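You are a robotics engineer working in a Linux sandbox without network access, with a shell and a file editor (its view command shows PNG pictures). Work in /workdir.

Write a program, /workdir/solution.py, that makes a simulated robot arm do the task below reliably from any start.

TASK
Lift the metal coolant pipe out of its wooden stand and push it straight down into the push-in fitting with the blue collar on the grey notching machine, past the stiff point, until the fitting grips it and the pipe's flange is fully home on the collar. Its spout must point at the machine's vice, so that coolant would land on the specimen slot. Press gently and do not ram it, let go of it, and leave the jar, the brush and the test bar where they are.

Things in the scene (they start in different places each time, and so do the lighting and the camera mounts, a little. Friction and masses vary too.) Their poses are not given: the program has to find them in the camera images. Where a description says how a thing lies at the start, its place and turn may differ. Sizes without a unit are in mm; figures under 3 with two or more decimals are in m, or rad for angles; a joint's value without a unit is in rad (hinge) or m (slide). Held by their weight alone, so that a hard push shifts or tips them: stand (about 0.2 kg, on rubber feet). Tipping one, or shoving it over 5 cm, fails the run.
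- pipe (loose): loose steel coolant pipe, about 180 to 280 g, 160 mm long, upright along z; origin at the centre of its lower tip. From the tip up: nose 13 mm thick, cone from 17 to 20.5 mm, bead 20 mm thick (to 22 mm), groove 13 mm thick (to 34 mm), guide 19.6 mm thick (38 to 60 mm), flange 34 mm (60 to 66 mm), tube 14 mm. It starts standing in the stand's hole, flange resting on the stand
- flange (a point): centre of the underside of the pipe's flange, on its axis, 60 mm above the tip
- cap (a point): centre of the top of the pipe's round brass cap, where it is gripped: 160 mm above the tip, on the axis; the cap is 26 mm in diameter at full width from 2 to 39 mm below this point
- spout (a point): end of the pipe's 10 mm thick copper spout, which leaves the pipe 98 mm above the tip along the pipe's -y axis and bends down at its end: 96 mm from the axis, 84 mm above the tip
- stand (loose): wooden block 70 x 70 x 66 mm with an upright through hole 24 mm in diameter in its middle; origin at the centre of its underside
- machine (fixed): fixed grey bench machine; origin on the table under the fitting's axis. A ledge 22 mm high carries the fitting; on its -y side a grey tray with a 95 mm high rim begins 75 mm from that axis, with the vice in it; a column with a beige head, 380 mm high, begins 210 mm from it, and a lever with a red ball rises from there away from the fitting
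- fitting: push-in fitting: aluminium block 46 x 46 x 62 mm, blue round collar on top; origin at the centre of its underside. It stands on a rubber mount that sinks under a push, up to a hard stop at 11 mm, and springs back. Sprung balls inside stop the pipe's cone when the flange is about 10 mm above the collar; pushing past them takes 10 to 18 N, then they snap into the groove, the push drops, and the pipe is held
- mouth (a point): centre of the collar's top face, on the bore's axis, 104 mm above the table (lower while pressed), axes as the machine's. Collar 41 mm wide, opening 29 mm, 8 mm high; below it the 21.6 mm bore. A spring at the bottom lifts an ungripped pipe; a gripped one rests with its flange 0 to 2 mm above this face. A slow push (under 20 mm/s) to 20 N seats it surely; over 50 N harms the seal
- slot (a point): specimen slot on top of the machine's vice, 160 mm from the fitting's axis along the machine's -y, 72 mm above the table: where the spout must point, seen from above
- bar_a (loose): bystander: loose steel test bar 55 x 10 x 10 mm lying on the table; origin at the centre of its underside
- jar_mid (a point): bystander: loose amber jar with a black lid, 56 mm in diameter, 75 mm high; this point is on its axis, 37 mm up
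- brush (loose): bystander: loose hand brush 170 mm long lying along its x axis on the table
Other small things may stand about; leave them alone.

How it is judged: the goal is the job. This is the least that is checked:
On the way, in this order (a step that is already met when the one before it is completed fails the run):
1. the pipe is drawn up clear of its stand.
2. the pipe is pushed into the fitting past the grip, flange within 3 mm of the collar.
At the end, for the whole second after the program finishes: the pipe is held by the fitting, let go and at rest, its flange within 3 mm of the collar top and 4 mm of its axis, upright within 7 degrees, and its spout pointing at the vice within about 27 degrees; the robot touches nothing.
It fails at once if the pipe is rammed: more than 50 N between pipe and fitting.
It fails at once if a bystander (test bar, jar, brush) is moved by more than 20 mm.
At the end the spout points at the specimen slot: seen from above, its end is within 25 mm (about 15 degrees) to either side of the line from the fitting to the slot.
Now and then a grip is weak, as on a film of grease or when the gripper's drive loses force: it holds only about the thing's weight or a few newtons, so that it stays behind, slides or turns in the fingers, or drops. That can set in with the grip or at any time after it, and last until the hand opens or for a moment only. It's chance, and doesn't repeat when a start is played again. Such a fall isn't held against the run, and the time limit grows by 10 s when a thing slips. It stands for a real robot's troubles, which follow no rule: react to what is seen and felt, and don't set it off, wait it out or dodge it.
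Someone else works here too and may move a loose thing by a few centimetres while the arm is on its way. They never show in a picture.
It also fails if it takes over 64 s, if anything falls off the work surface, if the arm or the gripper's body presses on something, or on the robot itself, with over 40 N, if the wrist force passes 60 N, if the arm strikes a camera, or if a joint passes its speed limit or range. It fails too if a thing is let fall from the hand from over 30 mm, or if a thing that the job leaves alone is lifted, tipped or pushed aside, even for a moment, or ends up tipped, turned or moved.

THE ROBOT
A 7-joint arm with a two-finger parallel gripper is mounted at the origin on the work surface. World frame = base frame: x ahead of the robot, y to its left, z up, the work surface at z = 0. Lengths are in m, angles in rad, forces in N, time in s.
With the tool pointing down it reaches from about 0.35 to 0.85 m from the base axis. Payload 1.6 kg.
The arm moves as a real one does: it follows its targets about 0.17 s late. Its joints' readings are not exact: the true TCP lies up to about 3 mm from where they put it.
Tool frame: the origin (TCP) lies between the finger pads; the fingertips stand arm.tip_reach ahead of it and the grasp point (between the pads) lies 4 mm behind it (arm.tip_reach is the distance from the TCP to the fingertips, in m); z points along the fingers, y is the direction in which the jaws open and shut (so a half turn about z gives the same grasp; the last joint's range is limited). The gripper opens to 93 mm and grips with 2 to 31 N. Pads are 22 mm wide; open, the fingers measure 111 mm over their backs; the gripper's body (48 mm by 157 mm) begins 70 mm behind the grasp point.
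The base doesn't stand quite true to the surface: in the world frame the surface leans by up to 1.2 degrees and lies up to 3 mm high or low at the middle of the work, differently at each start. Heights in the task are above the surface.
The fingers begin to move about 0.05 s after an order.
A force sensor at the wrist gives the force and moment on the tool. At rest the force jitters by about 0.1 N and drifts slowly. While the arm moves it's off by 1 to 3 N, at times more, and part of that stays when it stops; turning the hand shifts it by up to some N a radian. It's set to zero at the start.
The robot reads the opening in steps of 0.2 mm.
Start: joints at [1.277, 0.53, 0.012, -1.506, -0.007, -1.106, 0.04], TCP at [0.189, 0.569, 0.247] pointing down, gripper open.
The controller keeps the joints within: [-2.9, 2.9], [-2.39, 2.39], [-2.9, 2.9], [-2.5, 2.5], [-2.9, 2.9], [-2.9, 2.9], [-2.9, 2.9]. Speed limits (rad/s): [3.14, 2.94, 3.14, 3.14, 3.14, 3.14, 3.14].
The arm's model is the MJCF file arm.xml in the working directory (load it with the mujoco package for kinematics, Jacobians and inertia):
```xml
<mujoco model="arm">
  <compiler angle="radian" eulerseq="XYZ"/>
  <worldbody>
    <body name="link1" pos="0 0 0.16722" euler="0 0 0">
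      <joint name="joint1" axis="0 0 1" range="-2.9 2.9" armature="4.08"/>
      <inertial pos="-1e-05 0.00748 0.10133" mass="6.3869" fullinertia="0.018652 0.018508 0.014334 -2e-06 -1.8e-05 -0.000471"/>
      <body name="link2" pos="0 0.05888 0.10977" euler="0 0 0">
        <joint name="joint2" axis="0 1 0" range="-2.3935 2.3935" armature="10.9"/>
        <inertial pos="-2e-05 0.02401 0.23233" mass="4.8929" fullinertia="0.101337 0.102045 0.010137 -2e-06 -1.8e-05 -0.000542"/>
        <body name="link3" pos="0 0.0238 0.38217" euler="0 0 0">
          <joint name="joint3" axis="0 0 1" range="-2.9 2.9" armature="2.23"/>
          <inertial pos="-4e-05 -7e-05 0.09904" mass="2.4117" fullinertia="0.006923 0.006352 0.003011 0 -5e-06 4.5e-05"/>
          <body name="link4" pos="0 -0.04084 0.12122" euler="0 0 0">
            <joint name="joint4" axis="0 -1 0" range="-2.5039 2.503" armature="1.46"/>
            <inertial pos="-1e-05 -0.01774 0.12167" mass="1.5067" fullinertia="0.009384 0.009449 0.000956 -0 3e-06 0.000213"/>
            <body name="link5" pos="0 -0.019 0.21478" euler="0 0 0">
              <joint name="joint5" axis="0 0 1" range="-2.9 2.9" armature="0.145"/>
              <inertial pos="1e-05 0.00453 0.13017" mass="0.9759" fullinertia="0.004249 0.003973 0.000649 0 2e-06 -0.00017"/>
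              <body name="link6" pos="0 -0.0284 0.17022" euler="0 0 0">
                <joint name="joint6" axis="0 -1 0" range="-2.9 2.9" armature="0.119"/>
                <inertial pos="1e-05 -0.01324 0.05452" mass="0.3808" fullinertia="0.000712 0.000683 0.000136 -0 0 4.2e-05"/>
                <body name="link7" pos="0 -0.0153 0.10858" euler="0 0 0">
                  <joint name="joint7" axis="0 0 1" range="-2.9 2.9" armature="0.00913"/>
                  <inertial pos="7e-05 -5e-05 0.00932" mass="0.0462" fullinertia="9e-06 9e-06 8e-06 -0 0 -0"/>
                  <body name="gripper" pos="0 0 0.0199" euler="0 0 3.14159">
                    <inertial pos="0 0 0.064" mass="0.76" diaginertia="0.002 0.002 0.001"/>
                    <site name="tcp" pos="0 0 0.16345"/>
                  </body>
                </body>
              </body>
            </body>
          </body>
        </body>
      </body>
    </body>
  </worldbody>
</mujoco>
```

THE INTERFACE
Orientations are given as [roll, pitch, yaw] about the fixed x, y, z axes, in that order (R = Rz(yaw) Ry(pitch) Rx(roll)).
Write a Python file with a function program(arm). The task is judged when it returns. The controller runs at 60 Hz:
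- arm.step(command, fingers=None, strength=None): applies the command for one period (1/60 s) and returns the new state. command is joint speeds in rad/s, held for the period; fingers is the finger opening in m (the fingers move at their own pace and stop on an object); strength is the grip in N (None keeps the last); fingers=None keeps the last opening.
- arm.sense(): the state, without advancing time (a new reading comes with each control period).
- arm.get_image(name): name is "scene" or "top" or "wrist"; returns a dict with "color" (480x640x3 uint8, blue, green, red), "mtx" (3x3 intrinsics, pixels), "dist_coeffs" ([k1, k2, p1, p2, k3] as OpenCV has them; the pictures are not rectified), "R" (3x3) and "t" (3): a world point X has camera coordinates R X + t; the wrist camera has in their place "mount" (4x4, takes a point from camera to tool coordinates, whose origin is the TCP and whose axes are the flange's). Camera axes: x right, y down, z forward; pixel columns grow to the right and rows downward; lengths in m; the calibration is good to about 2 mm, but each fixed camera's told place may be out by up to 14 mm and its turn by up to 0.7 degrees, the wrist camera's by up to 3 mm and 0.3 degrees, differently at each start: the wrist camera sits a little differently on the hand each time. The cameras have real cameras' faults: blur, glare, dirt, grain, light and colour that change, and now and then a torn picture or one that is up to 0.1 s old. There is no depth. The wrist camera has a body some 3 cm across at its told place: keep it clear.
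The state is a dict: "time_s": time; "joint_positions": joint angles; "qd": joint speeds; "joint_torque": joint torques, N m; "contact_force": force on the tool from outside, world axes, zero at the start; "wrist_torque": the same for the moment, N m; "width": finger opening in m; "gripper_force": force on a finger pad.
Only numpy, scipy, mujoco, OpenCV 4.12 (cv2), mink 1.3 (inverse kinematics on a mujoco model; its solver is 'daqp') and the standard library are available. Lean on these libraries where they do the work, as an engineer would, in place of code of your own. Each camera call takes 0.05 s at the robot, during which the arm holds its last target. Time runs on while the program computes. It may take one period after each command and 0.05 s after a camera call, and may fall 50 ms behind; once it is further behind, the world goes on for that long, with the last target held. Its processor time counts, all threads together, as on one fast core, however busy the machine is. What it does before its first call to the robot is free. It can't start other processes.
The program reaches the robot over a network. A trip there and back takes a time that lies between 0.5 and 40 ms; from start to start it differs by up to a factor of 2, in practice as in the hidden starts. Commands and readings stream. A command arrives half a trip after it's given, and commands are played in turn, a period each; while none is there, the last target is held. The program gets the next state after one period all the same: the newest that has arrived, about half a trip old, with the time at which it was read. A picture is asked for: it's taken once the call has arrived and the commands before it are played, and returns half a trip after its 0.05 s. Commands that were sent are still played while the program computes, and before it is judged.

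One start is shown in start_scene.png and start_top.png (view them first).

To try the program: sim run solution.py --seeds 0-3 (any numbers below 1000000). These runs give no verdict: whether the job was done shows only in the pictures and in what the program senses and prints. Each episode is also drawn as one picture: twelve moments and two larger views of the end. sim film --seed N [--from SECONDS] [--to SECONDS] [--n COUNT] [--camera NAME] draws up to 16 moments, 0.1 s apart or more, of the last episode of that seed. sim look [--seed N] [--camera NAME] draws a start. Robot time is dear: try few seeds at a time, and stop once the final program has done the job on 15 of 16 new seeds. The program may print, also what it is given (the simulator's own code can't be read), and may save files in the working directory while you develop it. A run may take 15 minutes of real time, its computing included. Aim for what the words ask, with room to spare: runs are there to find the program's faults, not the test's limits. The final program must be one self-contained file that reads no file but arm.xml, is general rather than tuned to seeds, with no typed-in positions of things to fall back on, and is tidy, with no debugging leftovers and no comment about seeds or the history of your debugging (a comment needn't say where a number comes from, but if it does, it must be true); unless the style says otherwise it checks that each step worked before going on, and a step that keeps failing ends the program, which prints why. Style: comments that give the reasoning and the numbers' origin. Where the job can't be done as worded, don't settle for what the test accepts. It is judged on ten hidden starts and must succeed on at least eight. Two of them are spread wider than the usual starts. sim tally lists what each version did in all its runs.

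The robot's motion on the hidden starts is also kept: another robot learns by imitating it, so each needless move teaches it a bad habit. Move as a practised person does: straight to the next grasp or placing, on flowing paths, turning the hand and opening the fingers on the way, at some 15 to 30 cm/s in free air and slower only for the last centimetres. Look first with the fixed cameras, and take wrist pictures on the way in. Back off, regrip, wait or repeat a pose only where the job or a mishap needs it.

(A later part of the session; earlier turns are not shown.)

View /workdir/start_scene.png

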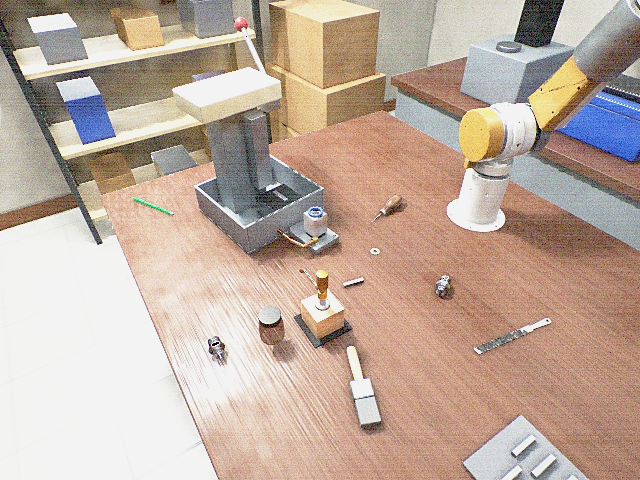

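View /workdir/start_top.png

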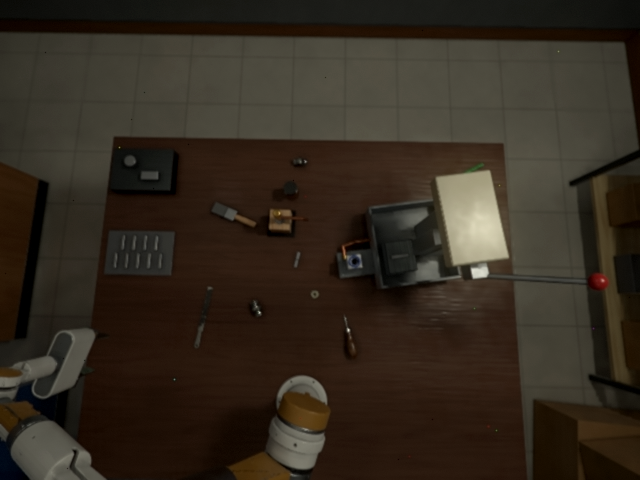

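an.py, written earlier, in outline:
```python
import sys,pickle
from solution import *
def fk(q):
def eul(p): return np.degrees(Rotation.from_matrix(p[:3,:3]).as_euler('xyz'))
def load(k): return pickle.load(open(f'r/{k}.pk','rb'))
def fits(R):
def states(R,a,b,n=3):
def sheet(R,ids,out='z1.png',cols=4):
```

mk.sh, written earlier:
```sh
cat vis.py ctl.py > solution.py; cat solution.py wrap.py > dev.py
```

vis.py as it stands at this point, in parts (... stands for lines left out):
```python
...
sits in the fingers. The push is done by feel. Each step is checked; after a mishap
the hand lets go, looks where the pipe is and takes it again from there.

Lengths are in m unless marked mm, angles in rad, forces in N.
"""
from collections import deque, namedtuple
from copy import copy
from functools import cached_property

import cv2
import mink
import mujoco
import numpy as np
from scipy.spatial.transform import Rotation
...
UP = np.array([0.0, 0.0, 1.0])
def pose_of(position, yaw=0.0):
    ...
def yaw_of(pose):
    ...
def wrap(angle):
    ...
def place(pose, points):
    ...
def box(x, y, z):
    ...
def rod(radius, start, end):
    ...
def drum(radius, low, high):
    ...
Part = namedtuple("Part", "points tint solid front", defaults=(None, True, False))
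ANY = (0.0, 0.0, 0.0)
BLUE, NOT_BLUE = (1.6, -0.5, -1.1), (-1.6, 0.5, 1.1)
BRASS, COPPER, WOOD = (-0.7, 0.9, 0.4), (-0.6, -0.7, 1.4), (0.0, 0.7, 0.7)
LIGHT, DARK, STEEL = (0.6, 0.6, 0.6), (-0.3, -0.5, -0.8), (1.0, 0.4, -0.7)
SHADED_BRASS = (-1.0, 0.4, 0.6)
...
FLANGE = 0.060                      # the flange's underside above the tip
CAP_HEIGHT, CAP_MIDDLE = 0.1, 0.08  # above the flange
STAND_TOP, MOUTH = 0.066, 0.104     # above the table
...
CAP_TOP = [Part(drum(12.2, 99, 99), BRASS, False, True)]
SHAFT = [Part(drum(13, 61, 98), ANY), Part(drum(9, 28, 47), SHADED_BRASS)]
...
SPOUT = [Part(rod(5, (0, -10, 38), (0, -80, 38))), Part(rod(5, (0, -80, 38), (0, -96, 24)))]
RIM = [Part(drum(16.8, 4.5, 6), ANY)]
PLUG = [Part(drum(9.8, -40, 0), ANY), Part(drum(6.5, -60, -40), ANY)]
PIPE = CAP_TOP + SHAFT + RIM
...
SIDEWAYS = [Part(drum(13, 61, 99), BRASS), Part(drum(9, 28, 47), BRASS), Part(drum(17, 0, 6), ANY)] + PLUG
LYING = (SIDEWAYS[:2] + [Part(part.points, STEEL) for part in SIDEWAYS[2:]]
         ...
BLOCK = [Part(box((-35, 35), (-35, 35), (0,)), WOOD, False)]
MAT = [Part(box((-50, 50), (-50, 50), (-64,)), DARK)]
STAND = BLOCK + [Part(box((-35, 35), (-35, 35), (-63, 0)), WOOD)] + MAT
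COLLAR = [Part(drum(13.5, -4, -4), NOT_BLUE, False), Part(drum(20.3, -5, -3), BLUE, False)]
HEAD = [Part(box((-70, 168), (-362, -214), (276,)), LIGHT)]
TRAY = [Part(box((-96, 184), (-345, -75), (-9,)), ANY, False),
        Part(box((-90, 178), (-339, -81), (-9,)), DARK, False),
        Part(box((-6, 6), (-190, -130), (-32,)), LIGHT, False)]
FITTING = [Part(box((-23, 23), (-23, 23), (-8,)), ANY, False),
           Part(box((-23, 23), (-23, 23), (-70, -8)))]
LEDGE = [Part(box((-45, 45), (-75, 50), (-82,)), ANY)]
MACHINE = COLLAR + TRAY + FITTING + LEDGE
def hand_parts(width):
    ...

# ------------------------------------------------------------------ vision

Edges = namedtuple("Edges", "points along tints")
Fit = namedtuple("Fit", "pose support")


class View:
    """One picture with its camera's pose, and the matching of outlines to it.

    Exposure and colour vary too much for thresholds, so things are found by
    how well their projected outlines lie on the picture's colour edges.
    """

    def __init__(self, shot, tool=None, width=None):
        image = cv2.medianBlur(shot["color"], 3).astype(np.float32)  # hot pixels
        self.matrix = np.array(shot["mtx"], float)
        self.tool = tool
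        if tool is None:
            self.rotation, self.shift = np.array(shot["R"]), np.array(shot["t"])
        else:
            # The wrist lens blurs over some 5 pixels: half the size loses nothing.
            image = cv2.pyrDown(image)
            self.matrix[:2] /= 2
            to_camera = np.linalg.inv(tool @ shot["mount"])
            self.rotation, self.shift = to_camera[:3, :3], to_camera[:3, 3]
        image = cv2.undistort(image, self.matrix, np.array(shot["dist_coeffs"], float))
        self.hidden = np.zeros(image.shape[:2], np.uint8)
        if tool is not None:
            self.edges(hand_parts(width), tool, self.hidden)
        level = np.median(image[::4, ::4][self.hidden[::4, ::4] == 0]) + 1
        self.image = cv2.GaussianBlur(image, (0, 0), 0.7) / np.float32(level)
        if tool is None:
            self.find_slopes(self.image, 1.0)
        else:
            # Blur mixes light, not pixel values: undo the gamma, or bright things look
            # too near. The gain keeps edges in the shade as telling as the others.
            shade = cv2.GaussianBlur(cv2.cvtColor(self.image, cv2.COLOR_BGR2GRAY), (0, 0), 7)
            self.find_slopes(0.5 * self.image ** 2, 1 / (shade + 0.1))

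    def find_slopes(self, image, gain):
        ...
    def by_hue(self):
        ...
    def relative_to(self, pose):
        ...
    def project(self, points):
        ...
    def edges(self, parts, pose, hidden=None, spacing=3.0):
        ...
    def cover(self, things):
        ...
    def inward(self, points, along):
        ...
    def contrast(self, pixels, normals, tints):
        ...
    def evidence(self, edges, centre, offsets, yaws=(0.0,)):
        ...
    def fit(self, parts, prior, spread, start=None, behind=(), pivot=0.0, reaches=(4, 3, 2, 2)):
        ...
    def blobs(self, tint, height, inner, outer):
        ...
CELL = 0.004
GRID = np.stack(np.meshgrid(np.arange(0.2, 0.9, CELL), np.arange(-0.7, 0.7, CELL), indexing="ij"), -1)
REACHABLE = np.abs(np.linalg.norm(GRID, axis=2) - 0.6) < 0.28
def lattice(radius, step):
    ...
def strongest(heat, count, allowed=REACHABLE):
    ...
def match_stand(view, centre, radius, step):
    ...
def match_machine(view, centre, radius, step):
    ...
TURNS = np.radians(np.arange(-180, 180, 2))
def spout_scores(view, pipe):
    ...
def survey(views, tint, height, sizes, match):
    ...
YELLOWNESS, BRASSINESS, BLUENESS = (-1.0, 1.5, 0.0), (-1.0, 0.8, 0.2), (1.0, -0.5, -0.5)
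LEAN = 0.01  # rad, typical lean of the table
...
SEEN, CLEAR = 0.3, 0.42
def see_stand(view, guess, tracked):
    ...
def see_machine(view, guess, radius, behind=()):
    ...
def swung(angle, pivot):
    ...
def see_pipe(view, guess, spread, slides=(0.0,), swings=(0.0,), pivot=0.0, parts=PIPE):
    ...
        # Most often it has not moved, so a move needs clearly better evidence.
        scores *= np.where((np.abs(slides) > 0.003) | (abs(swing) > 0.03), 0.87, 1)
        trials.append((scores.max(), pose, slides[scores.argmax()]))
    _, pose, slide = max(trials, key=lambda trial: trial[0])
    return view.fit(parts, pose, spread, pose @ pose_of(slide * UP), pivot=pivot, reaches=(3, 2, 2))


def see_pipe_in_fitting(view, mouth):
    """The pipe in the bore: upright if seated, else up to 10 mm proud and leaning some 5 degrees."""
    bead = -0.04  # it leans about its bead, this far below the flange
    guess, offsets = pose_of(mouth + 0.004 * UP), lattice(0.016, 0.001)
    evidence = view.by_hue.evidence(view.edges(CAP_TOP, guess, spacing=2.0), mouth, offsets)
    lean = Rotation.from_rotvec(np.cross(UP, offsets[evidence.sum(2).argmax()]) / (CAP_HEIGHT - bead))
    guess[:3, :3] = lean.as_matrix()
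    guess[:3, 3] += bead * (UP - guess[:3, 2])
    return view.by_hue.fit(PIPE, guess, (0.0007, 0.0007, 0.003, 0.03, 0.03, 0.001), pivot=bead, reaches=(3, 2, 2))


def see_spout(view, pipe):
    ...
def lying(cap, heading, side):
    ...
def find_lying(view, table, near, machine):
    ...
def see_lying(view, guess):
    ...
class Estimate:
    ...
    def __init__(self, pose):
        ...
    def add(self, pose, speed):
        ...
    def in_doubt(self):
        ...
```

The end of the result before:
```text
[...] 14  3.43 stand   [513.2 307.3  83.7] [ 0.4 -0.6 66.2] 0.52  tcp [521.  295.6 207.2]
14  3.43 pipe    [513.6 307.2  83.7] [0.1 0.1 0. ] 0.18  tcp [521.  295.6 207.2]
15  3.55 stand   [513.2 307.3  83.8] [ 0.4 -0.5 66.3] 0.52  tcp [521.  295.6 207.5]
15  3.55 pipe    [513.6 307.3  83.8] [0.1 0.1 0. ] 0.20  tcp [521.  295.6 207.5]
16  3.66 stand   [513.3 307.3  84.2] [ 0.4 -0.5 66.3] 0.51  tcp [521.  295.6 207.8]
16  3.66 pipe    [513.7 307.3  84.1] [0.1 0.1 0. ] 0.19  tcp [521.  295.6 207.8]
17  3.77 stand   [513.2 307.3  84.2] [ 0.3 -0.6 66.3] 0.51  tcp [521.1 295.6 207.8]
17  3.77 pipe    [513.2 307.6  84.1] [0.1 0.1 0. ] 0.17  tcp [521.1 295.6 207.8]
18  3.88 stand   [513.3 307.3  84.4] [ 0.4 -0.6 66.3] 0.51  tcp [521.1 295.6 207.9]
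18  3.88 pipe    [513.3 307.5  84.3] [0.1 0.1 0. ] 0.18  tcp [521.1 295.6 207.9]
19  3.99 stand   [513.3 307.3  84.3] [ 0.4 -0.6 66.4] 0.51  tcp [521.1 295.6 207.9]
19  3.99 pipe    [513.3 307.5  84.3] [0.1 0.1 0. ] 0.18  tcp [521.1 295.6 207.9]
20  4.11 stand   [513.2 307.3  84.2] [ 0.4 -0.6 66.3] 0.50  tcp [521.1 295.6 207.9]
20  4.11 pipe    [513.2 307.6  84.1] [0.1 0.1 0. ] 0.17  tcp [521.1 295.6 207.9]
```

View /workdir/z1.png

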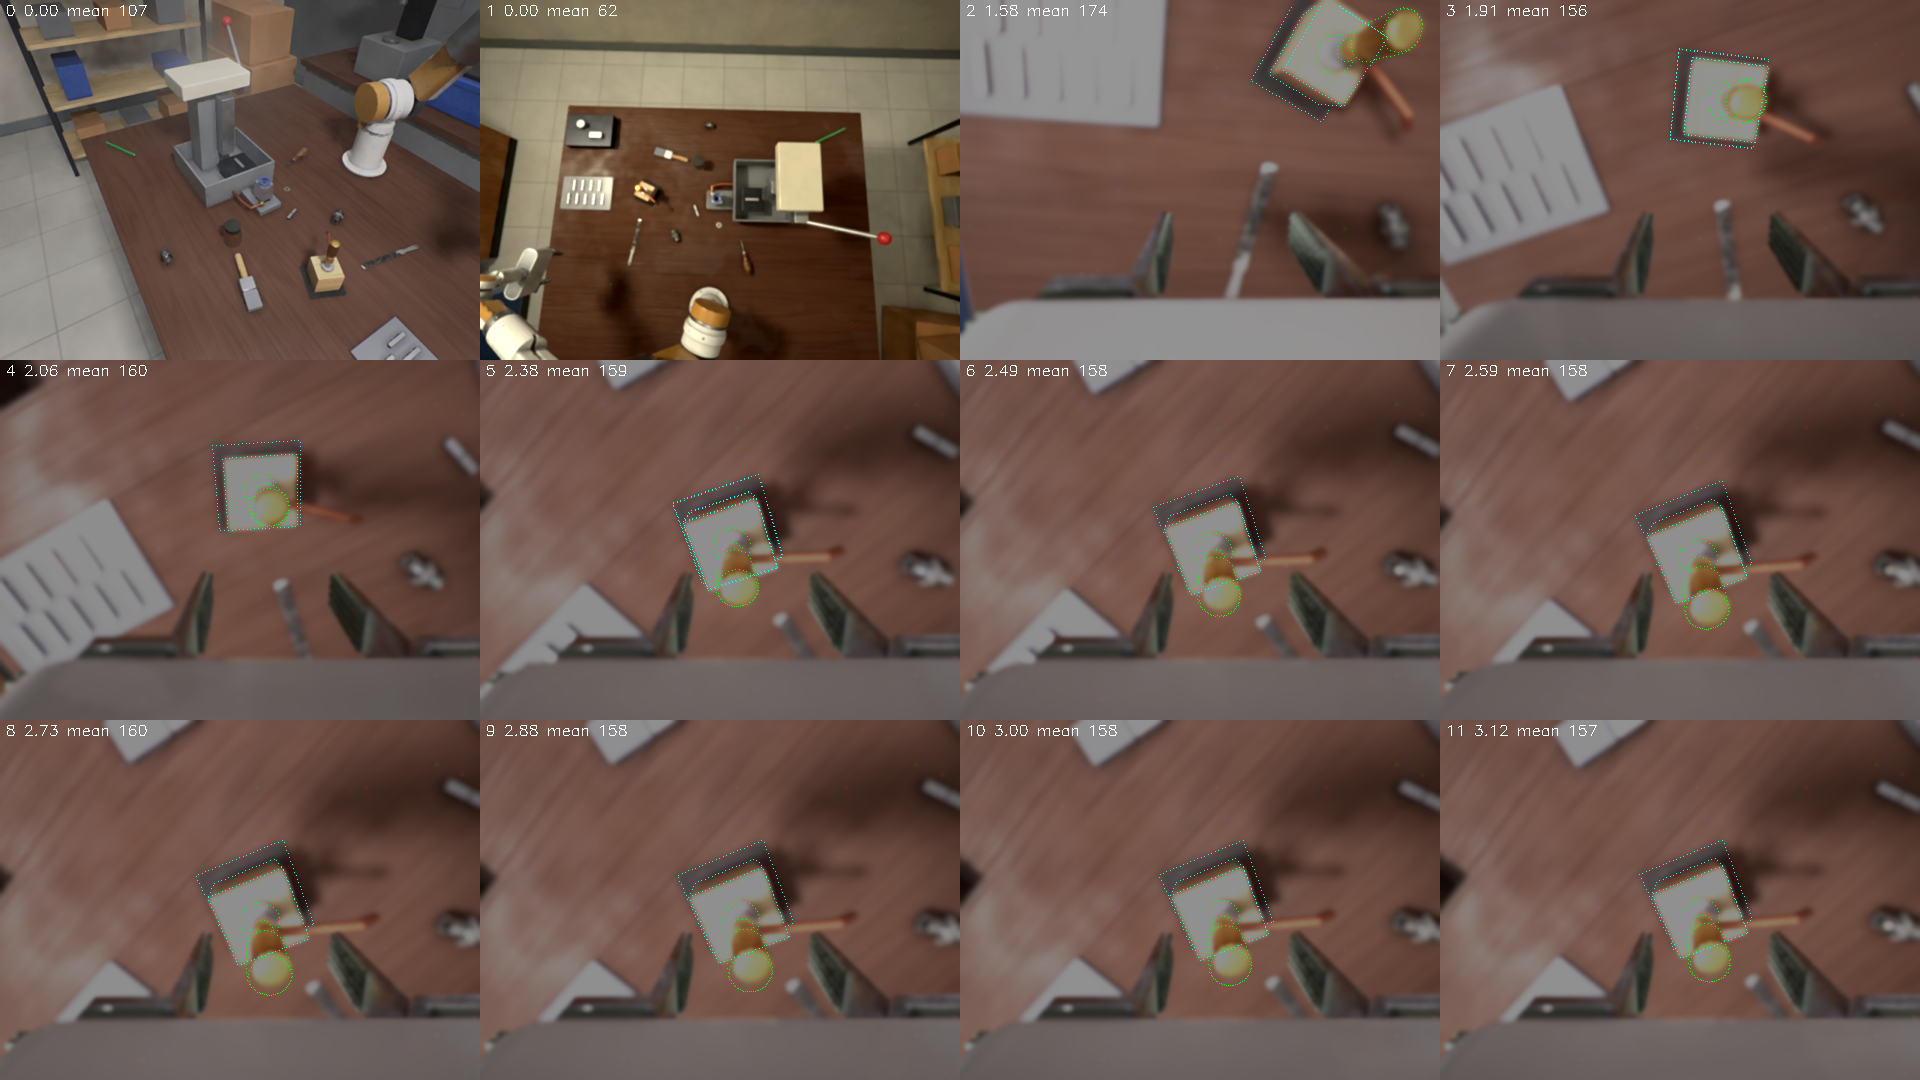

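```bash
cd /workdir && cp vis.py vis_old.py && cat > t8.py <<'E'
from an import *
import glob,os
def clipfrac(v): return (v['shot']['color']>=250).mean(axis=(0,1))
for p in sorted(glob.glob('r/*.pk')):
    k=os.path.basename(p)[:-3]; R=load(k)
    if 'fits' not in R: continue
    F=[f for f in R['fits'] if f['kind']=='stand' and f['support']>0.4]
    Mf=[f for f in R['fits'] if f['kind']=='machine' and f['support']>0.45]
    if not F: continue
    f=F[min(3,len(F)-1)]; v=R['views'][f['view']]; view=View(v['shot'],v['tool'],v['width'])
    u=(view.project(place(f['pose'],[[.027,.027,0],[-.027,.027,0],[.027,-.027,0],[-.027,-.027,0]]))*2).astype(int).clip(0,479)
    print(k,'mean',int(v['shot']['color'].mean()),'block',np.median([v['shot']['color'][y,x] for x,y in u],axis=0),'z',np.array([f['pose'][2,3]*1000 for f in F[:6]]),'mach',np.array([f['pose'][2,3]*1000 for f in Mf[:4]]))
E
python t8.py; python an.py "
R=load('13922b'); v=R['views'][10]; im=v['shot']['color']; print(im[250,300:380:2].T); cv2.imwrite('z1.png',np.hstack([im,R['views'][3]['shot']['color']]))"
```

View /workdir/z1.png

```text
03175b mean 110 block [164. 211. 240.] z [69.2 74.4 66.7 63.1 62.5] mach [ 96.2  99.6  94.9 102.6]
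04216b mean 110 block [140.5 190.  231. ] z [60.1 61.6 66.1 68.2 65.9 63.4] mach [ 99.9  98.  102.2 104.5]
13922b mean 159 block [253. 255. 255.] z [75.7 89.6 89.9 84.7 82.2 82.8] mach []
18239a mean 93 block [155.  186.5 222.5] z [61.8 64.6 56.6 62.7] mach [105.3 105.3 104.3 103.2]
28582 mean 94 block [160.5 198.5 226. ] z [68.5 72.9 69.8 69.3 69.7] mach [103.5 103.7 103.8 102.1]
34496 mean 126 block [202.  241.  254.5] z [72.3 75.8 77.6 74.4 70.4] mach [113.2 110.3 109.4 110.1]
36571m mean 9 block [20.  34.5 52.5] z [62.6 61.8 63.4 63.8 66.9 63.2] mach [ 99.8 104.1 103.7 105.3]
38644 mean 112 block [139.5 192.  234.5] z [70.2 70.8 68.2 67.4] mach [106.3 105.3 105.2 108.5]
41548m mean 18 block [40.  55.5 67.5] z [63.6 65.3 65.3 64.2 63.7 65.7] mach [101.9 101.6 103.1 103.3]
42673 mean 8 block [34.5 47.5 60.5] z [59.  62.1 62.8 62.2 63.9] mach [103.3 103.4 104.4 104.9]
46319b mean 155 block [215. 251. 255.] z [77.8 76.1 76.5 76.5 74.1 72.8] mach [109.  105.7 104.7 108.3]
47606 mean 95 block [126.  154.  201.5] z [66.3 67.7 68.3 65.8 65.2] mach [106.7 105.7 107.1 106.2]
47900 mean 112 block [158. 190. 219.] z [66.7 70.6 71.3 70.9] mach [106.3 108.  109.7 108.9]
48450a mean 12 block [30.  45.  56.5] z [55.  50.7 58.3 58.1] mach [101.6 100.2 100.8 101.3]
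49110m mean 23 block [27.  39.  47.5] z [65.6 68.7 67.4 68.2 67.8 67.6] mach [104.6 106.5 108.5 109. ]
59340c mean 117 block [163.  218.5 248. ] z [66.4 65.2 65.2 64.6 64.4 62.5] mach [101.1 102.1 101.3 104.4]
60495b mean 71 block [129.  186.5 235. ] z [67.4 66.7 67.4 67.8 69.1 67.3] mach [103.2 103.6 104.2 106.7]
60906b mean 98 block [125.5 166.  193. ] z [71.2 70.6 68.5 68.2] mach [106.4 106.2 106.4 105.2]
61904 mean 9 block [17.  29.  39.5] z [61.8 62.1 60.4 60.7] mach [101.9  99.2 100.3  99.2]
63273 mean 77 block [126.  154.5 171. ] z [68.8 74.4 69.9 71.7 71.9] mach [104.2 103.9 103.9 104.1]
66295b mean 104 block [156. 198. 228.] z [69.5 69.  68.  67.5] mach [100.3 101.7 106.4 107.4]
74610b mean 13 block [22. 34. 45.] z [62.5 65.5 64.4 64.4] mach [105.5 104.3 107.3 107.5]
83842m mean 14 block [24.  39.5 56.5] z [61.2 66.5 62.6 62.6 62.3 63. ] mach [102.6 105.5 105.2 104.7]
85428m mean 26 block [ 43.   77.5 102. ] z [70.3 72.2 62.3 69.9 70.4 69.1] mach [103.9 104.9 104.7 104.9]
89910b mean 127 block [198. 240. 252.] z [73.5 74.8 71.  70.7 70.1] mach [101.3  94.5  99.2  99.2]
90921 mean 59 block [ 89.5 122.5 154.5] z [63.3 63.  65.4 64.2 64.2] mach [103.3 103.4  99.9 102.8]
[[255 255 255 255 255 255 255 255 255 255 254 252 251 255 255 255 255 255 255 255 255 255 255 255 255 255 247 223 190 180 173 165 155 144 130 114 107 110 115 122]
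 [255 255 255 255 255 255 255 255 255 255 255 255 255 255 255 255 255 255 255 255 255 255 255 255 255 255 244 219 185 176 169 163 156 150 143 135 136 145 151 160]
 [255 255 255 255 255 255 255 255 255 255 255 255 255 255 255 255 255 255 255 255 255 255 255 255 255 255 251 233 207 197 191 185 181 177 173 170 173 183 190 200]]
```

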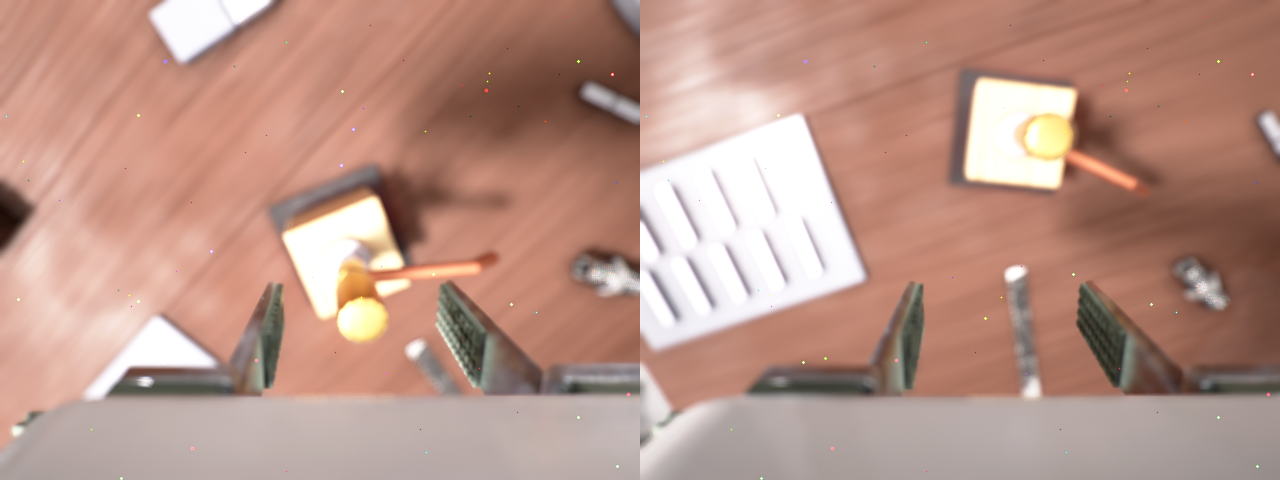

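```bash
cd /workdir && cat > t9.py <<'E'
# replay all vision stages, as recorded and re-exposed
from an import *
import glob,os,time
KEYS=sys.argv[1].split(',') if len(sys.argv)>1 and sys.argv[1]!='all' else [os.path.basename(p)[:-3] for p in sorted(glob.glob('r/*.pk'))]
def expose(v,level):
    sh=dict(v['shot'])
    if level: sh['color']=np.clip(sh['color']*(level/np.median(sh['color'][:380])),0,255).astype(np.uint8)
    return View(sh,v['tool'],v['width'])
rows=[]
for k in KEYS:
    R=load(k)
    if 'fits' not in R: continue
    T={}
    for n,t in R['marks']: T.setdefault(n,t)
    V=R['views']; tv=lambda f:V[f['view']]['t']
    last=lambda L:list({f['view']:f for f in L}.values())
    S=last([f for f in R['fits'] if f['kind']=='stand' and f['support']>0.4 and tv(f)<T.get('lift',3.1) and (not k.endswith('m') or V[f['view']]['tool'][2,3]<0.17)])[-2:]
    if not S: continue
    dark=np.median(V[S[0]['view']]['shot']['color'])<40
    endc=T.get('push',0) if T.get('pick_up',99)>T.get('push',0) else 0
    Mf=last([f for f in R['fits'] if f['kind']=='machine' and f['support']>0.45 and tv(f)<endc])[-2:]
    H={f['view']:f for f in R['fits'] if f['kind']=='pipe'}
    E=last([f for f in R['fits'] if f['kind']=='machine' and tv(f)>T.get('check_result',99)])[-1:]
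    for level in ([0] if dark else [0,165,195]):
        r=dict(k=k,level=level,dark=dark); o=[]
        for f in S:
            view=expose(V[f['view']],level); g=f['pose'].copy(); g[2,3]=0.066
            st=see_stand(view,g,True); p=see_pipe_in_stand(view,st.pose) if 'see_pipe_in_stand' in globals() else see_pipe(view, pose_of(st.pose[:3, 3]), (0.001, 0.001, 0.0003, 0.005, 0.005, 0.001))
            o.append([st.pose[2,3]*1000,st.support*100,p.pose[2,3]*1000,p.support*100,np.linalg.norm((p.pose-f['pose'])[:2,3])*1000])
        r['s']=np.mean(o,0); o=[]
        for f in Mf:
            v=V[f['view']]; view=expose(v,level); h=H[f['view']]['pose']
            held=POINT_DOWN@pose_of(-GRIP*UP); G=Grip(held); 
            fit=see_pipe(view, view.tool @ G.frame, (0.0005, 0.0015, 0.01, 0.003, 0.03, 0.001),np.arange(-0.024, 0.031, 0.002), np.arange(-3, 4) * 0.05, GRIP)
            m=see_machine(view,f['pose'],0.012,[(PIPE+SPOUT+PLUG,h)])
            o.append([m.pose[2,3]*1000,m.support*100,np.linalg.norm((m.pose-f['pose'])[:2,3])*1000,(np.linalg.inv(view.tool)@fit.pose)[2,3]*1000,fit.support*100,np.linalg.norm((place(fit.pose,-FLANGE*UP)-place(h,-FLANGE*UP))[:2])*1000])
        r['m']=np.mean(o,0) if o else np.full(6,np.nan); o=[]
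        for f in E:
            view=expose(V[f['view']],level); m=see_machine(view,f['pose'],0.012,[(PIPE+SPOUT+PLUG,f['pose'])]); p=see_pipe_in_fitting(view,m.pose[:3,3])
            sp=see_spout(view,p.pose@pose_of(0,yaw_of(m.pose)+0.3-yaw_of(p.pose)))
            o.append([m.support*100,p.support*100,np.degrees(wrap(yaw_of(sp)-yaw_of(m.pose)))])
        r['e']=np.mean(o,0) if o else np.full(3,np.nan); rows.append(r)
        if len(sys.argv)>2: print(k,level,r['s'],r['m'],r['e'])
print('stand z,sup,pipe z,sup,dxy | mach z,sup,dxy,held z,sup,dtip | end msup,psup,turn')
for name,sel in (('dark',lambda r:r['dark']),('asis',lambda r:not r['dark'] and r['level']==0),('165',lambda r:r['level']==165),('195',lambda r:r['level']==195)):
    A=np.array([np.r_[r['s'],r['m'],r['e']] for r in rows if sel(r)])
    if len(A):
        for fn in (np.nanmean,np.nanmin,np.nanmax): print(f'{name:5s}',fn.__name__[3:].ljust(4),' '.join(f'{x:6.1f}' for x in fn(A,axis=0)))
E
time python t9.py all
```

```text
stand z,sup,pipe z,sup,dxy | mach z,sup,dxy,held z,sup,dtip | end msup,psup,turn
dark  mean   63.0   48.1   63.0   62.0    1.2  102.9   76.9    0.0   75.3   60.1    0.9   72.3   70.1    0.9
dark  min    58.6   44.9   58.6   55.7    0.6   99.7   74.2    0.0   74.3   42.8    0.1   59.9   64.1   -0.8
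dark  max    65.3   52.1   65.4   69.0    1.4  105.4   79.4    0.1   77.7   76.9    1.8   78.0   74.8    3.2
asis  mean   68.4   54.6   68.3   58.5    0.7  105.1   73.2    0.1   77.0   61.3    2.5   72.0   65.6    1.6
asis  min    59.4   47.0   59.2   18.6    0.3  101.8   64.6    0.0   75.8   53.7    0.3   53.8   56.6   -2.8
asis  max    81.6   60.0   81.6   77.1    1.2  109.7   80.2    0.6   79.3   67.7   11.5   84.1   69.7   17.2
165   mean   74.8   53.2   74.8   34.0    2.8  106.9   53.9    1.1   76.9   53.8    3.0   56.2   54.8    8.2
165   min    68.2   34.4   68.1   17.5    1.2  100.5   39.6    0.3   75.5   42.0    0.6   44.3   41.9   -2.8
165   max    84.0   59.4   84.0   43.3    4.4  112.4   66.6    1.9   79.2   61.4   11.6   71.9   68.8   17.2
195   mean   76.3   48.0   76.2   26.8    5.1  109.4   46.1    1.5   76.8   46.4    3.7   48.0   43.8    9.1
195   min    66.8   16.9   66.8   16.2    1.2  100.9   35.4    0.6   75.0   33.6    1.1   37.5   19.8   -2.8
195   max    85.3   57.9   85.2   38.8   35.1  116.2   57.0    3.1   79.1   57.3   12.9   62.8   62.6   17.2

real	0m15.237s
user	0m14.788s
sys	0m0.689s
```

```bash
cd /workdir && python - <<'E'
s=open('vis.py').read()
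def rep(a,b):
    global s
    assert s.count(a)==1,a
    s=s.replace(a,b)
rep('''class View:
''','''def unclipped(image):
    """Guess the channels that are burnt out from the others and the colour of bright pixels nearby.

    Left as they are, they make a bright thing look larger, and so nearer, than it is.
    """
    burnt = image > 248
    weight = (image.max(axis=2) / 255) ** 8 * ~burnt.any(axis=2) + np.float32(1e-6)
    colour = cv2.GaussianBlur(image * weight[..., None], (0, 0), 3) + np.float32(1e-9)
    return np.where(burnt, colour * (image / colour).max(axis=2, keepdims=True), image)


class View:
''')
rep("image = cv2.pyrDown(image)","image = unclipped(cv2.pyrDown(image))")
open('vis.py','w').write(s)
E
sh mk.sh; python t9.py all; python t9.py 13922b,46319b,34496 v;  python an.py "
import time
A=[]
for k,ids,g in (('13922b',(3,10),1),('46319b',(4,11),1),('47900',(4,11),1.7),('38644',(12,-1),1.7)):
  R=load(k)
  for i in ids:
    v=R['views'][i]; im=cv2.pyrDown(cv2.medianBlur(np.clip(v['shot']['color']*float(g),0,255).astype(np.uint8),3).astype(np.float32)); t=time.time(); u=unclipped(im); print(time.time()-t,u.dtype); A.append(cv2.resize(np.clip(u*0.65,0,255).astype(np.uint8),(480,360)))
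cv2.imwrite('z1.png',np.vstack([np.hstack(A[:4]),np.hstack(A[4:])]))"
```

View /workdir/z1.png

```text
stand z,sup,pipe z,sup,dxy | mach z,sup,dxy,held z,sup,dtip | end msup,psup,turn
dark  mean   63.0   48.1   63.0   62.0    1.2  102.9   76.9    0.0   75.3   60.1    0.9   72.3   70.1    0.9
dark  min    58.6   44.9   58.6   55.7    0.6   99.7   74.2    0.0   74.3   42.8    0.1   59.9   64.1   -0.8
dark  max    65.3   52.1   65.4   69.0    1.4  105.4   79.4    0.1   77.7   76.9    1.8   78.0   74.8    3.2
asis  mean   67.4   54.5   67.3   61.2    0.9  105.2   73.6    0.2   77.0   61.3    2.6   72.4   65.9   -0.2
asis  min    59.3   48.1   59.1   39.1    0.3  102.0   64.6    0.0   75.8   53.2    0.4   54.8   56.7   -2.8
asis  max    73.1   60.1   73.0   77.8    3.3  109.8   81.2    1.0   79.3   69.4   11.5   84.1   69.9    1.2
165   mean   69.3   52.8   69.2   46.9    1.2  106.8   55.0    1.1   76.3   49.5    4.7   56.9   53.2   -0.8
165   min    60.2   36.9   60.1   30.8    0.5  101.2   45.3    0.2   74.5   34.1    1.0   44.6   28.2   -4.9
165   max    77.6   61.9   77.5   74.3    3.0  112.3   69.3    2.6   79.3   60.5   21.7   72.7   69.3    1.2
195   mean   72.4   50.8   72.3   34.1    4.7  109.2   47.7    1.6   77.0   42.8    6.3   49.0   49.2    0.8
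195   min    62.7   22.1   62.6   11.3    0.2  104.6   35.9    0.5   74.0   26.8    1.4   36.6   16.4   -2.8
195   max    82.2   57.5   82.2   55.8   47.5  115.3   59.0    4.4   86.3   57.6   19.9   64.6   68.8   17.2
13922b 0 [73.1 48.1 73.  39.1  3.3] [nan nan nan nan nan nan] [nan nan nan]
13922b 165 [77.6 44.5 77.5 30.8  0.8] [nan nan nan nan nan nan] [nan nan nan]
13922b 195 [82.2 51.4 82.2 22.2  0.2] [nan nan nan nan nan nan] [nan nan nan]
46319b 0 [68.2 56.3 68.2 63.3  0.9] [nan nan nan nan nan nan] [54.8 61.3 -2.8]
46319b 165 [69.4 53.4 69.3 48.3  0.6] [nan nan nan nan nan nan] [48.4 62.5 -2.8]
46319b 195 [73.7 55.4 73.7 34.5  2. ] [nan nan nan nan nan nan] [45.5 56.2 -2.8]
34496 0 [70.3 55.6 70.2 71.6  1.2] [109.8  77.    0.1  79.3  58.7   1. ] [76.8 68.8  1.2]
34496 165 [75.4 53.2 75.3 31.3  0.9] [112.3  69.3   0.2  79.3  59.4   1. ] [71.  58.6  1.2]
34496 195 [78.7 43.2 78.7 11.3  1.1] [115.3  51.    0.5  78.9  50.6   1.4] [52.3 44.2  1.2]
stand z,sup,pipe z,sup,dxy | mach z,sup,dxy,held z,sup,dtip | end msup,psup,turn
asis  mean   70.5   53.3   70.5   58.0    1.8  109.8   77.0    0.1   79.3   58.7    1.0   65.8   65.1   -0.8
asis  min    68.2   48.1   68.2   39.1    0.9  109.8   77.0    0.1   79.3   58.7    1.0   54.8   61.3   -2.8
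asis  max    73.1   56.3   73.0   71.6    3.3  109.8   77.0    0.1   79.3   58.7    1.0   76.8   68.8    1.2
165   mean   74.1   50.3   74.1   36.8    0.8  112.3   69.3    0.2   79.3   59.4    1.0   59.7   60.5   -0.8
165   min    69.4   44.5   69.3   30.8    0.6  112.3   69.3    0.2   79.3   59.4    1.0   48.4   58.6   -2.8
165   max    77.6   53.4   77.5   48.3    0.9  112.3   69.3    0.2   79.3   59.4    1.0   71.0   62.5    1.2
195   mean   78.2   50.0   78.2   22.7    1.1  115.3   51.0    0.5   78.9   50.6    1.4   48.9   50.2   -0.8
195   min    73.7   43.2   73.7   11.3    0.2  115.3   51.0    0.5   78.9   50.6    1.4   45.5   44.2   -2.8
195   max    82.2   55.4   82.2   34.5    2.0  115.3   51.0    0.5   78.9   50.6    1.4   52.3   56.2    1.2
0.013665437698364258 float32
0.01312255859375 float32
0.01132655143737793 float32
0.013660907745361328 float32
0.010938644409179688 float32
0.012678384780883789 float32
0.011713027954101562 float32
0.013488292694091797 float32
```

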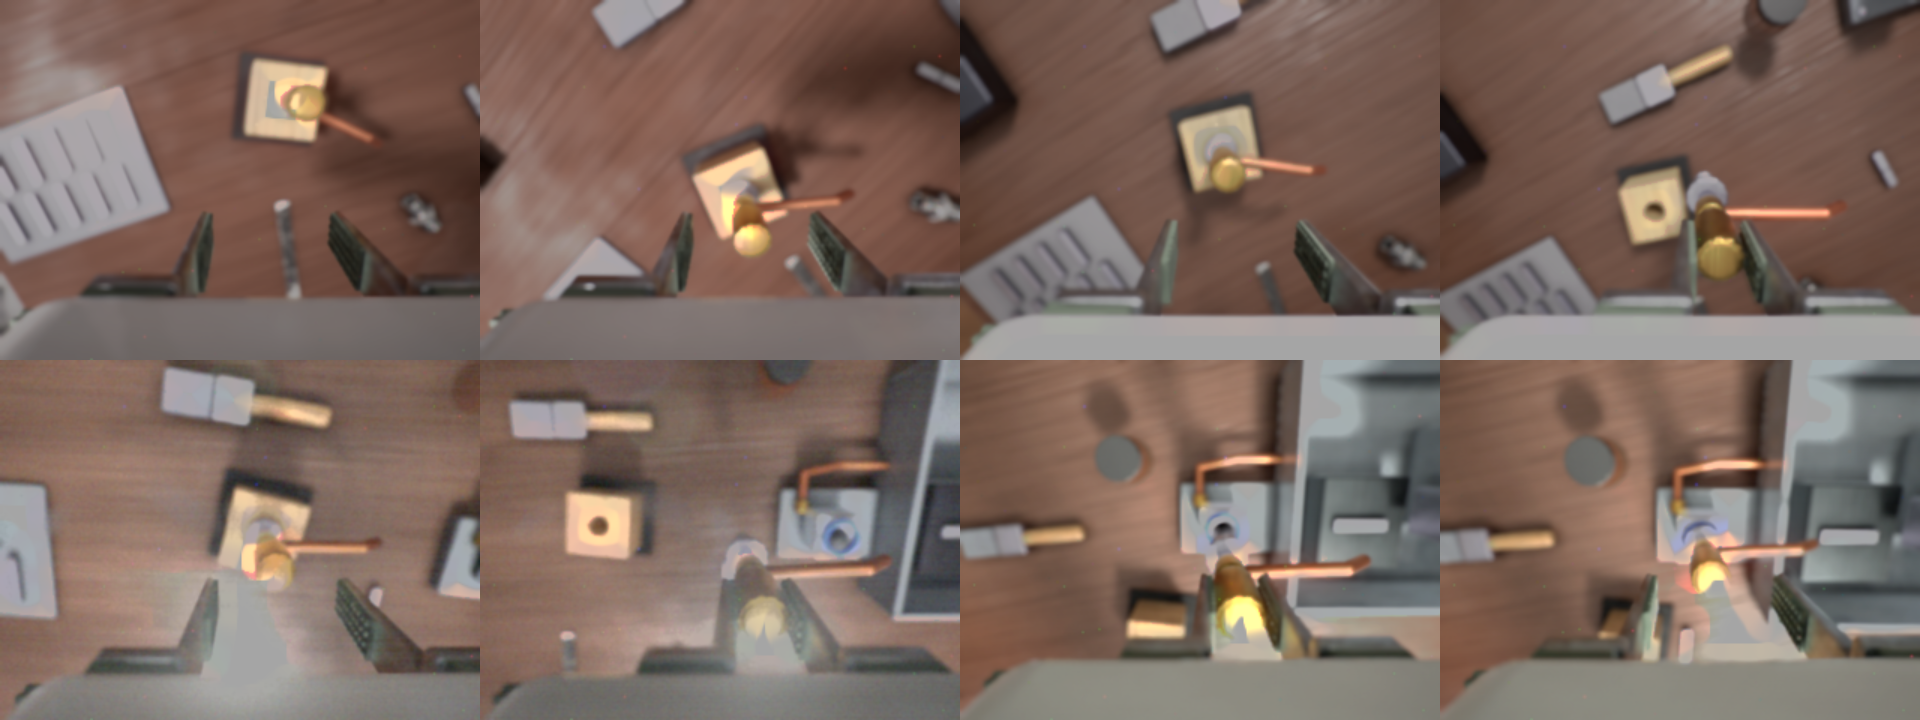

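```bash
cd /workdir && python - <<'E'
s=open('vis.py').read()
old=s[s.index("    burnt = image > 248"):s.index("\n\nclass View")]
new='''    brightest = reduce(np.maximum, cv2.split(image))
    weight = np.where(brightest > 248, np.float32(0.01), (brightest / 255) ** 8)
    colour = cv2.GaussianBlur(image * cv2.merge([weight] * 3), (0, 0), 3) + np.float32(1e-9)
    level = reduce(np.maximum, cv2.split(image / colour))
    return np.where(image > 248, colour * cv2.merge([level] * 3), image)
'''
s=s.replace(old,new).replace("from functools import cached_property","from functools import cached_property, reduce")
open('vis.py','w').write(s)
E
sh mk.sh; python t9.py all v > o.txt; tail -13 o.txt; grep -E " (0|165) " o.txt | tr -d '[]' | awk '$13>4 || $12<40 || $6<38'; python an.py "
import time
im=np.random.rand(240,320,3).astype(np.float32)*255
for i in range(3): t=time.time(); u=unclipped(im); print(time.time()-t,u.dtype)"
```

```text
stand z,sup,pipe z,sup,dxy | mach z,sup,dxy,held z,sup,dtip | end msup,psup,turn
dark  mean   63.0   48.1   63.0   62.0    1.2  102.9   76.9    0.0   75.3   60.1    0.9   72.3   70.1    0.9
dark  min    58.6   44.9   58.6   55.7    0.6   99.7   74.2    0.0   74.3   42.8    0.1   59.9   64.1   -0.8
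dark  max    65.3   52.1   65.4   69.0    1.4  105.4   79.4    0.1   77.7   76.9    1.8   78.0   74.8    3.2
asis  mean   67.6   54.4   67.5   61.0    0.8  105.2   73.6    0.2   77.0   61.3    2.6   72.3   65.8   -0.2
asis  min    59.3   47.6   59.1   37.1    0.3  102.0   64.6    0.0   75.8   53.6    0.4   54.8   57.5   -2.8
asis  max    75.4   60.0   75.3   77.8    1.8  109.8   81.1    1.0   79.3   68.5   11.5   84.1   70.2    1.2
165   mean   70.1   53.7   70.1   44.6    1.4  106.8   56.1    1.0   76.6   50.6    4.0   57.3   54.5   -0.5
165   min    61.5   36.3   61.3   27.9    0.3  100.7   45.8    0.3   75.4   35.8    1.0   45.5   34.1   -2.8
165   max    78.0   62.1   77.9   64.0    3.2  112.4   70.2    1.8   79.3   60.5   14.7   72.2   74.6    1.2
195   mean   73.1   51.2   73.1   32.5    2.3  109.1   48.7    1.4   76.7   44.1    5.4   49.5   45.3    0.2
195   min    64.0   29.1   63.9   12.8    1.1  101.1   35.9    0.5   74.6   28.8    1.4   38.8   15.6   -4.9
195   max    82.7   59.3   82.6   45.7    4.2  115.4   59.6    2.5   79.0   58.1   19.6   64.5   65.6   17.2
03175b 0 65.9 49.6 65.8 55.1  0.8 nan nan nan nan nan nan 71.  66.4 -0.8
03175b 165 69.1 48.  69.  44.6  1.8 nan nan nan nan nan nan 72.2 64.3 -0.8
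04216b 0 64.  52.9 63.9 61.4  0.7 nan nan nan nan nan nan 77.2 70.2 -0.8
04216b 165 64.7 56.5 64.6 56.3  0.8 nan nan nan nan nan nan 54.8 58.3 -0.8
13922b 0 75.4 47.6 75.3 37.1  1.8 nan nan nan nan nan nan nan nan nan
13922b 165 77.5 50.5 77.4 29.7  1.6 nan nan nan nan nan nan nan nan nan
34496 165 76.2 55.6 76.2 27.9  0.6 112.4  70.2   0.3  79.3  58.1   1.  70.3 60.6  1.2
46319b 0 69.2 55.7 69.1 62.2  0.6 nan nan nan nan nan nan 54.8 60.5 -2.8
46319b 165 70.8 52.1 70.7 43.1  0.6 nan nan nan nan nan nan 47.5 62.2 -2.8
47606 0 65.7 57.4 65.6 56.1  0.5 106.5  81.1   0.3  78.9  68.5  11.5 79.8 69.1 -0.8
47606 165 70.6 56.7 70.5 34.4  2.  108.8  45.8   1.8  77.7  48.9  14.7 46.1 47.7 -0.8
47900 165 72.7 54.1 72.6 46.4  1.1 107.9  47.5   0.8  76.9  37.4   2.8 48.5 34.4  1.2
59340c 165 61.5 55.4 61.3 59.   0.3 100.7  46.3   1.6  75.8  35.8   7.1 53.6 34.1 -0.8
60495b 0 68.  54.3 67.9 63.1  0.5 nan nan nan nan nan nan nan nan nan
60495b 165 71.9 52.5 71.7 39.7  2.4 nan nan nan nan nan nan nan nan nan
60906b 0 68.1 57.3 67.9 56.3  0.8 nan nan nan nan nan nan nan nan nan
60906b 165 68.5 55.1 68.4 43.6  1.4 nan nan nan nan nan nan nan nan nan
63273 165 78.  56.  77.9 35.6  2.3 108.9  55.8   1.7  75.4  48.3   1.6 56.8 74.6  1.2
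66295b 0 67.5 55.8 67.5 77.8  0.3 nan nan nan nan nan nan 72.7 68.9 -0.8
66295b 165 70.  58.5 69.9 64.   0.9 nan nan nan nan nan nan 57.6 44.2 -0.8
74610b 0 64.3 50.9 64.4 57.8  1.4 nan nan nan nan nan nan 59.9 66.7  3.2
89910b 0 70.1 59.8 70.1 70.4  0.9 nan nan nan nan nan nan 59.8 67.7  1.2
89910b 165 74.4 62.1 74.3 41.7  2.3 nan nan nan nan nan nan 54.7 61.8 -0.8
0.0056989192962646484 float32
0.003926515579223633 float32
0.003076314926147461 float32
```

```bash
cd /workdir && python - <<'E'
s=open('vis.py').read()
s=s.replace('''def see_pipe_in_fitting(''','''def see_pipe_in_stand(view, stand):
    """The pipe has 2 mm of play in the hole, and glare may put the stand's height out by 10 mm."""
    return see_pipe(view, pose_of(stand[:3, 3]), (0.001, 0.001, 0.003, 0.005, 0.005, 0.001),
                    np.arange(-0.012, 0.007, 0.003))


def see_pipe_in_fitting(''')
open('vis.py','w').write(s)
E
sh mk.sh; python t9.py all v > o.txt; tail -13 o.txt | cut -c1-46;  grep -E " (0) " o.txt | tr -d '[]' | awk '{print $1,$3,$5,$6,$7,$8,$11}' | column -t
```

```text
stand z,sup,pipe z,sup,dxy | mach z,sup,dxy,he
dark  mean   63.0   48.1   63.3   64.5    0.8 
dark  min    58.6   44.9   60.2   58.1    0.3 
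dark  max    65.3   52.1   67.2   70.3    1.5 
asis  mean   67.6   54.4   65.0   67.2    1.0 
asis  min    59.3   47.6   54.8   41.2    0.3 
asis  max    75.4   60.0   72.8   78.0    2.9 
165   mean   70.1   53.7   67.1   51.8    1.0 
165   min    61.5   36.3   58.9   28.6    0.2 
165   max    78.0   62.1   75.9   66.7    2.3 
195   mean   73.1   51.2   70.3   37.2    1.4 
195   min    64.0   29.1   60.6   14.7    0.3 
195   max    82.7   59.3   81.4   51.3    2.8 
bash: column: command not found
```

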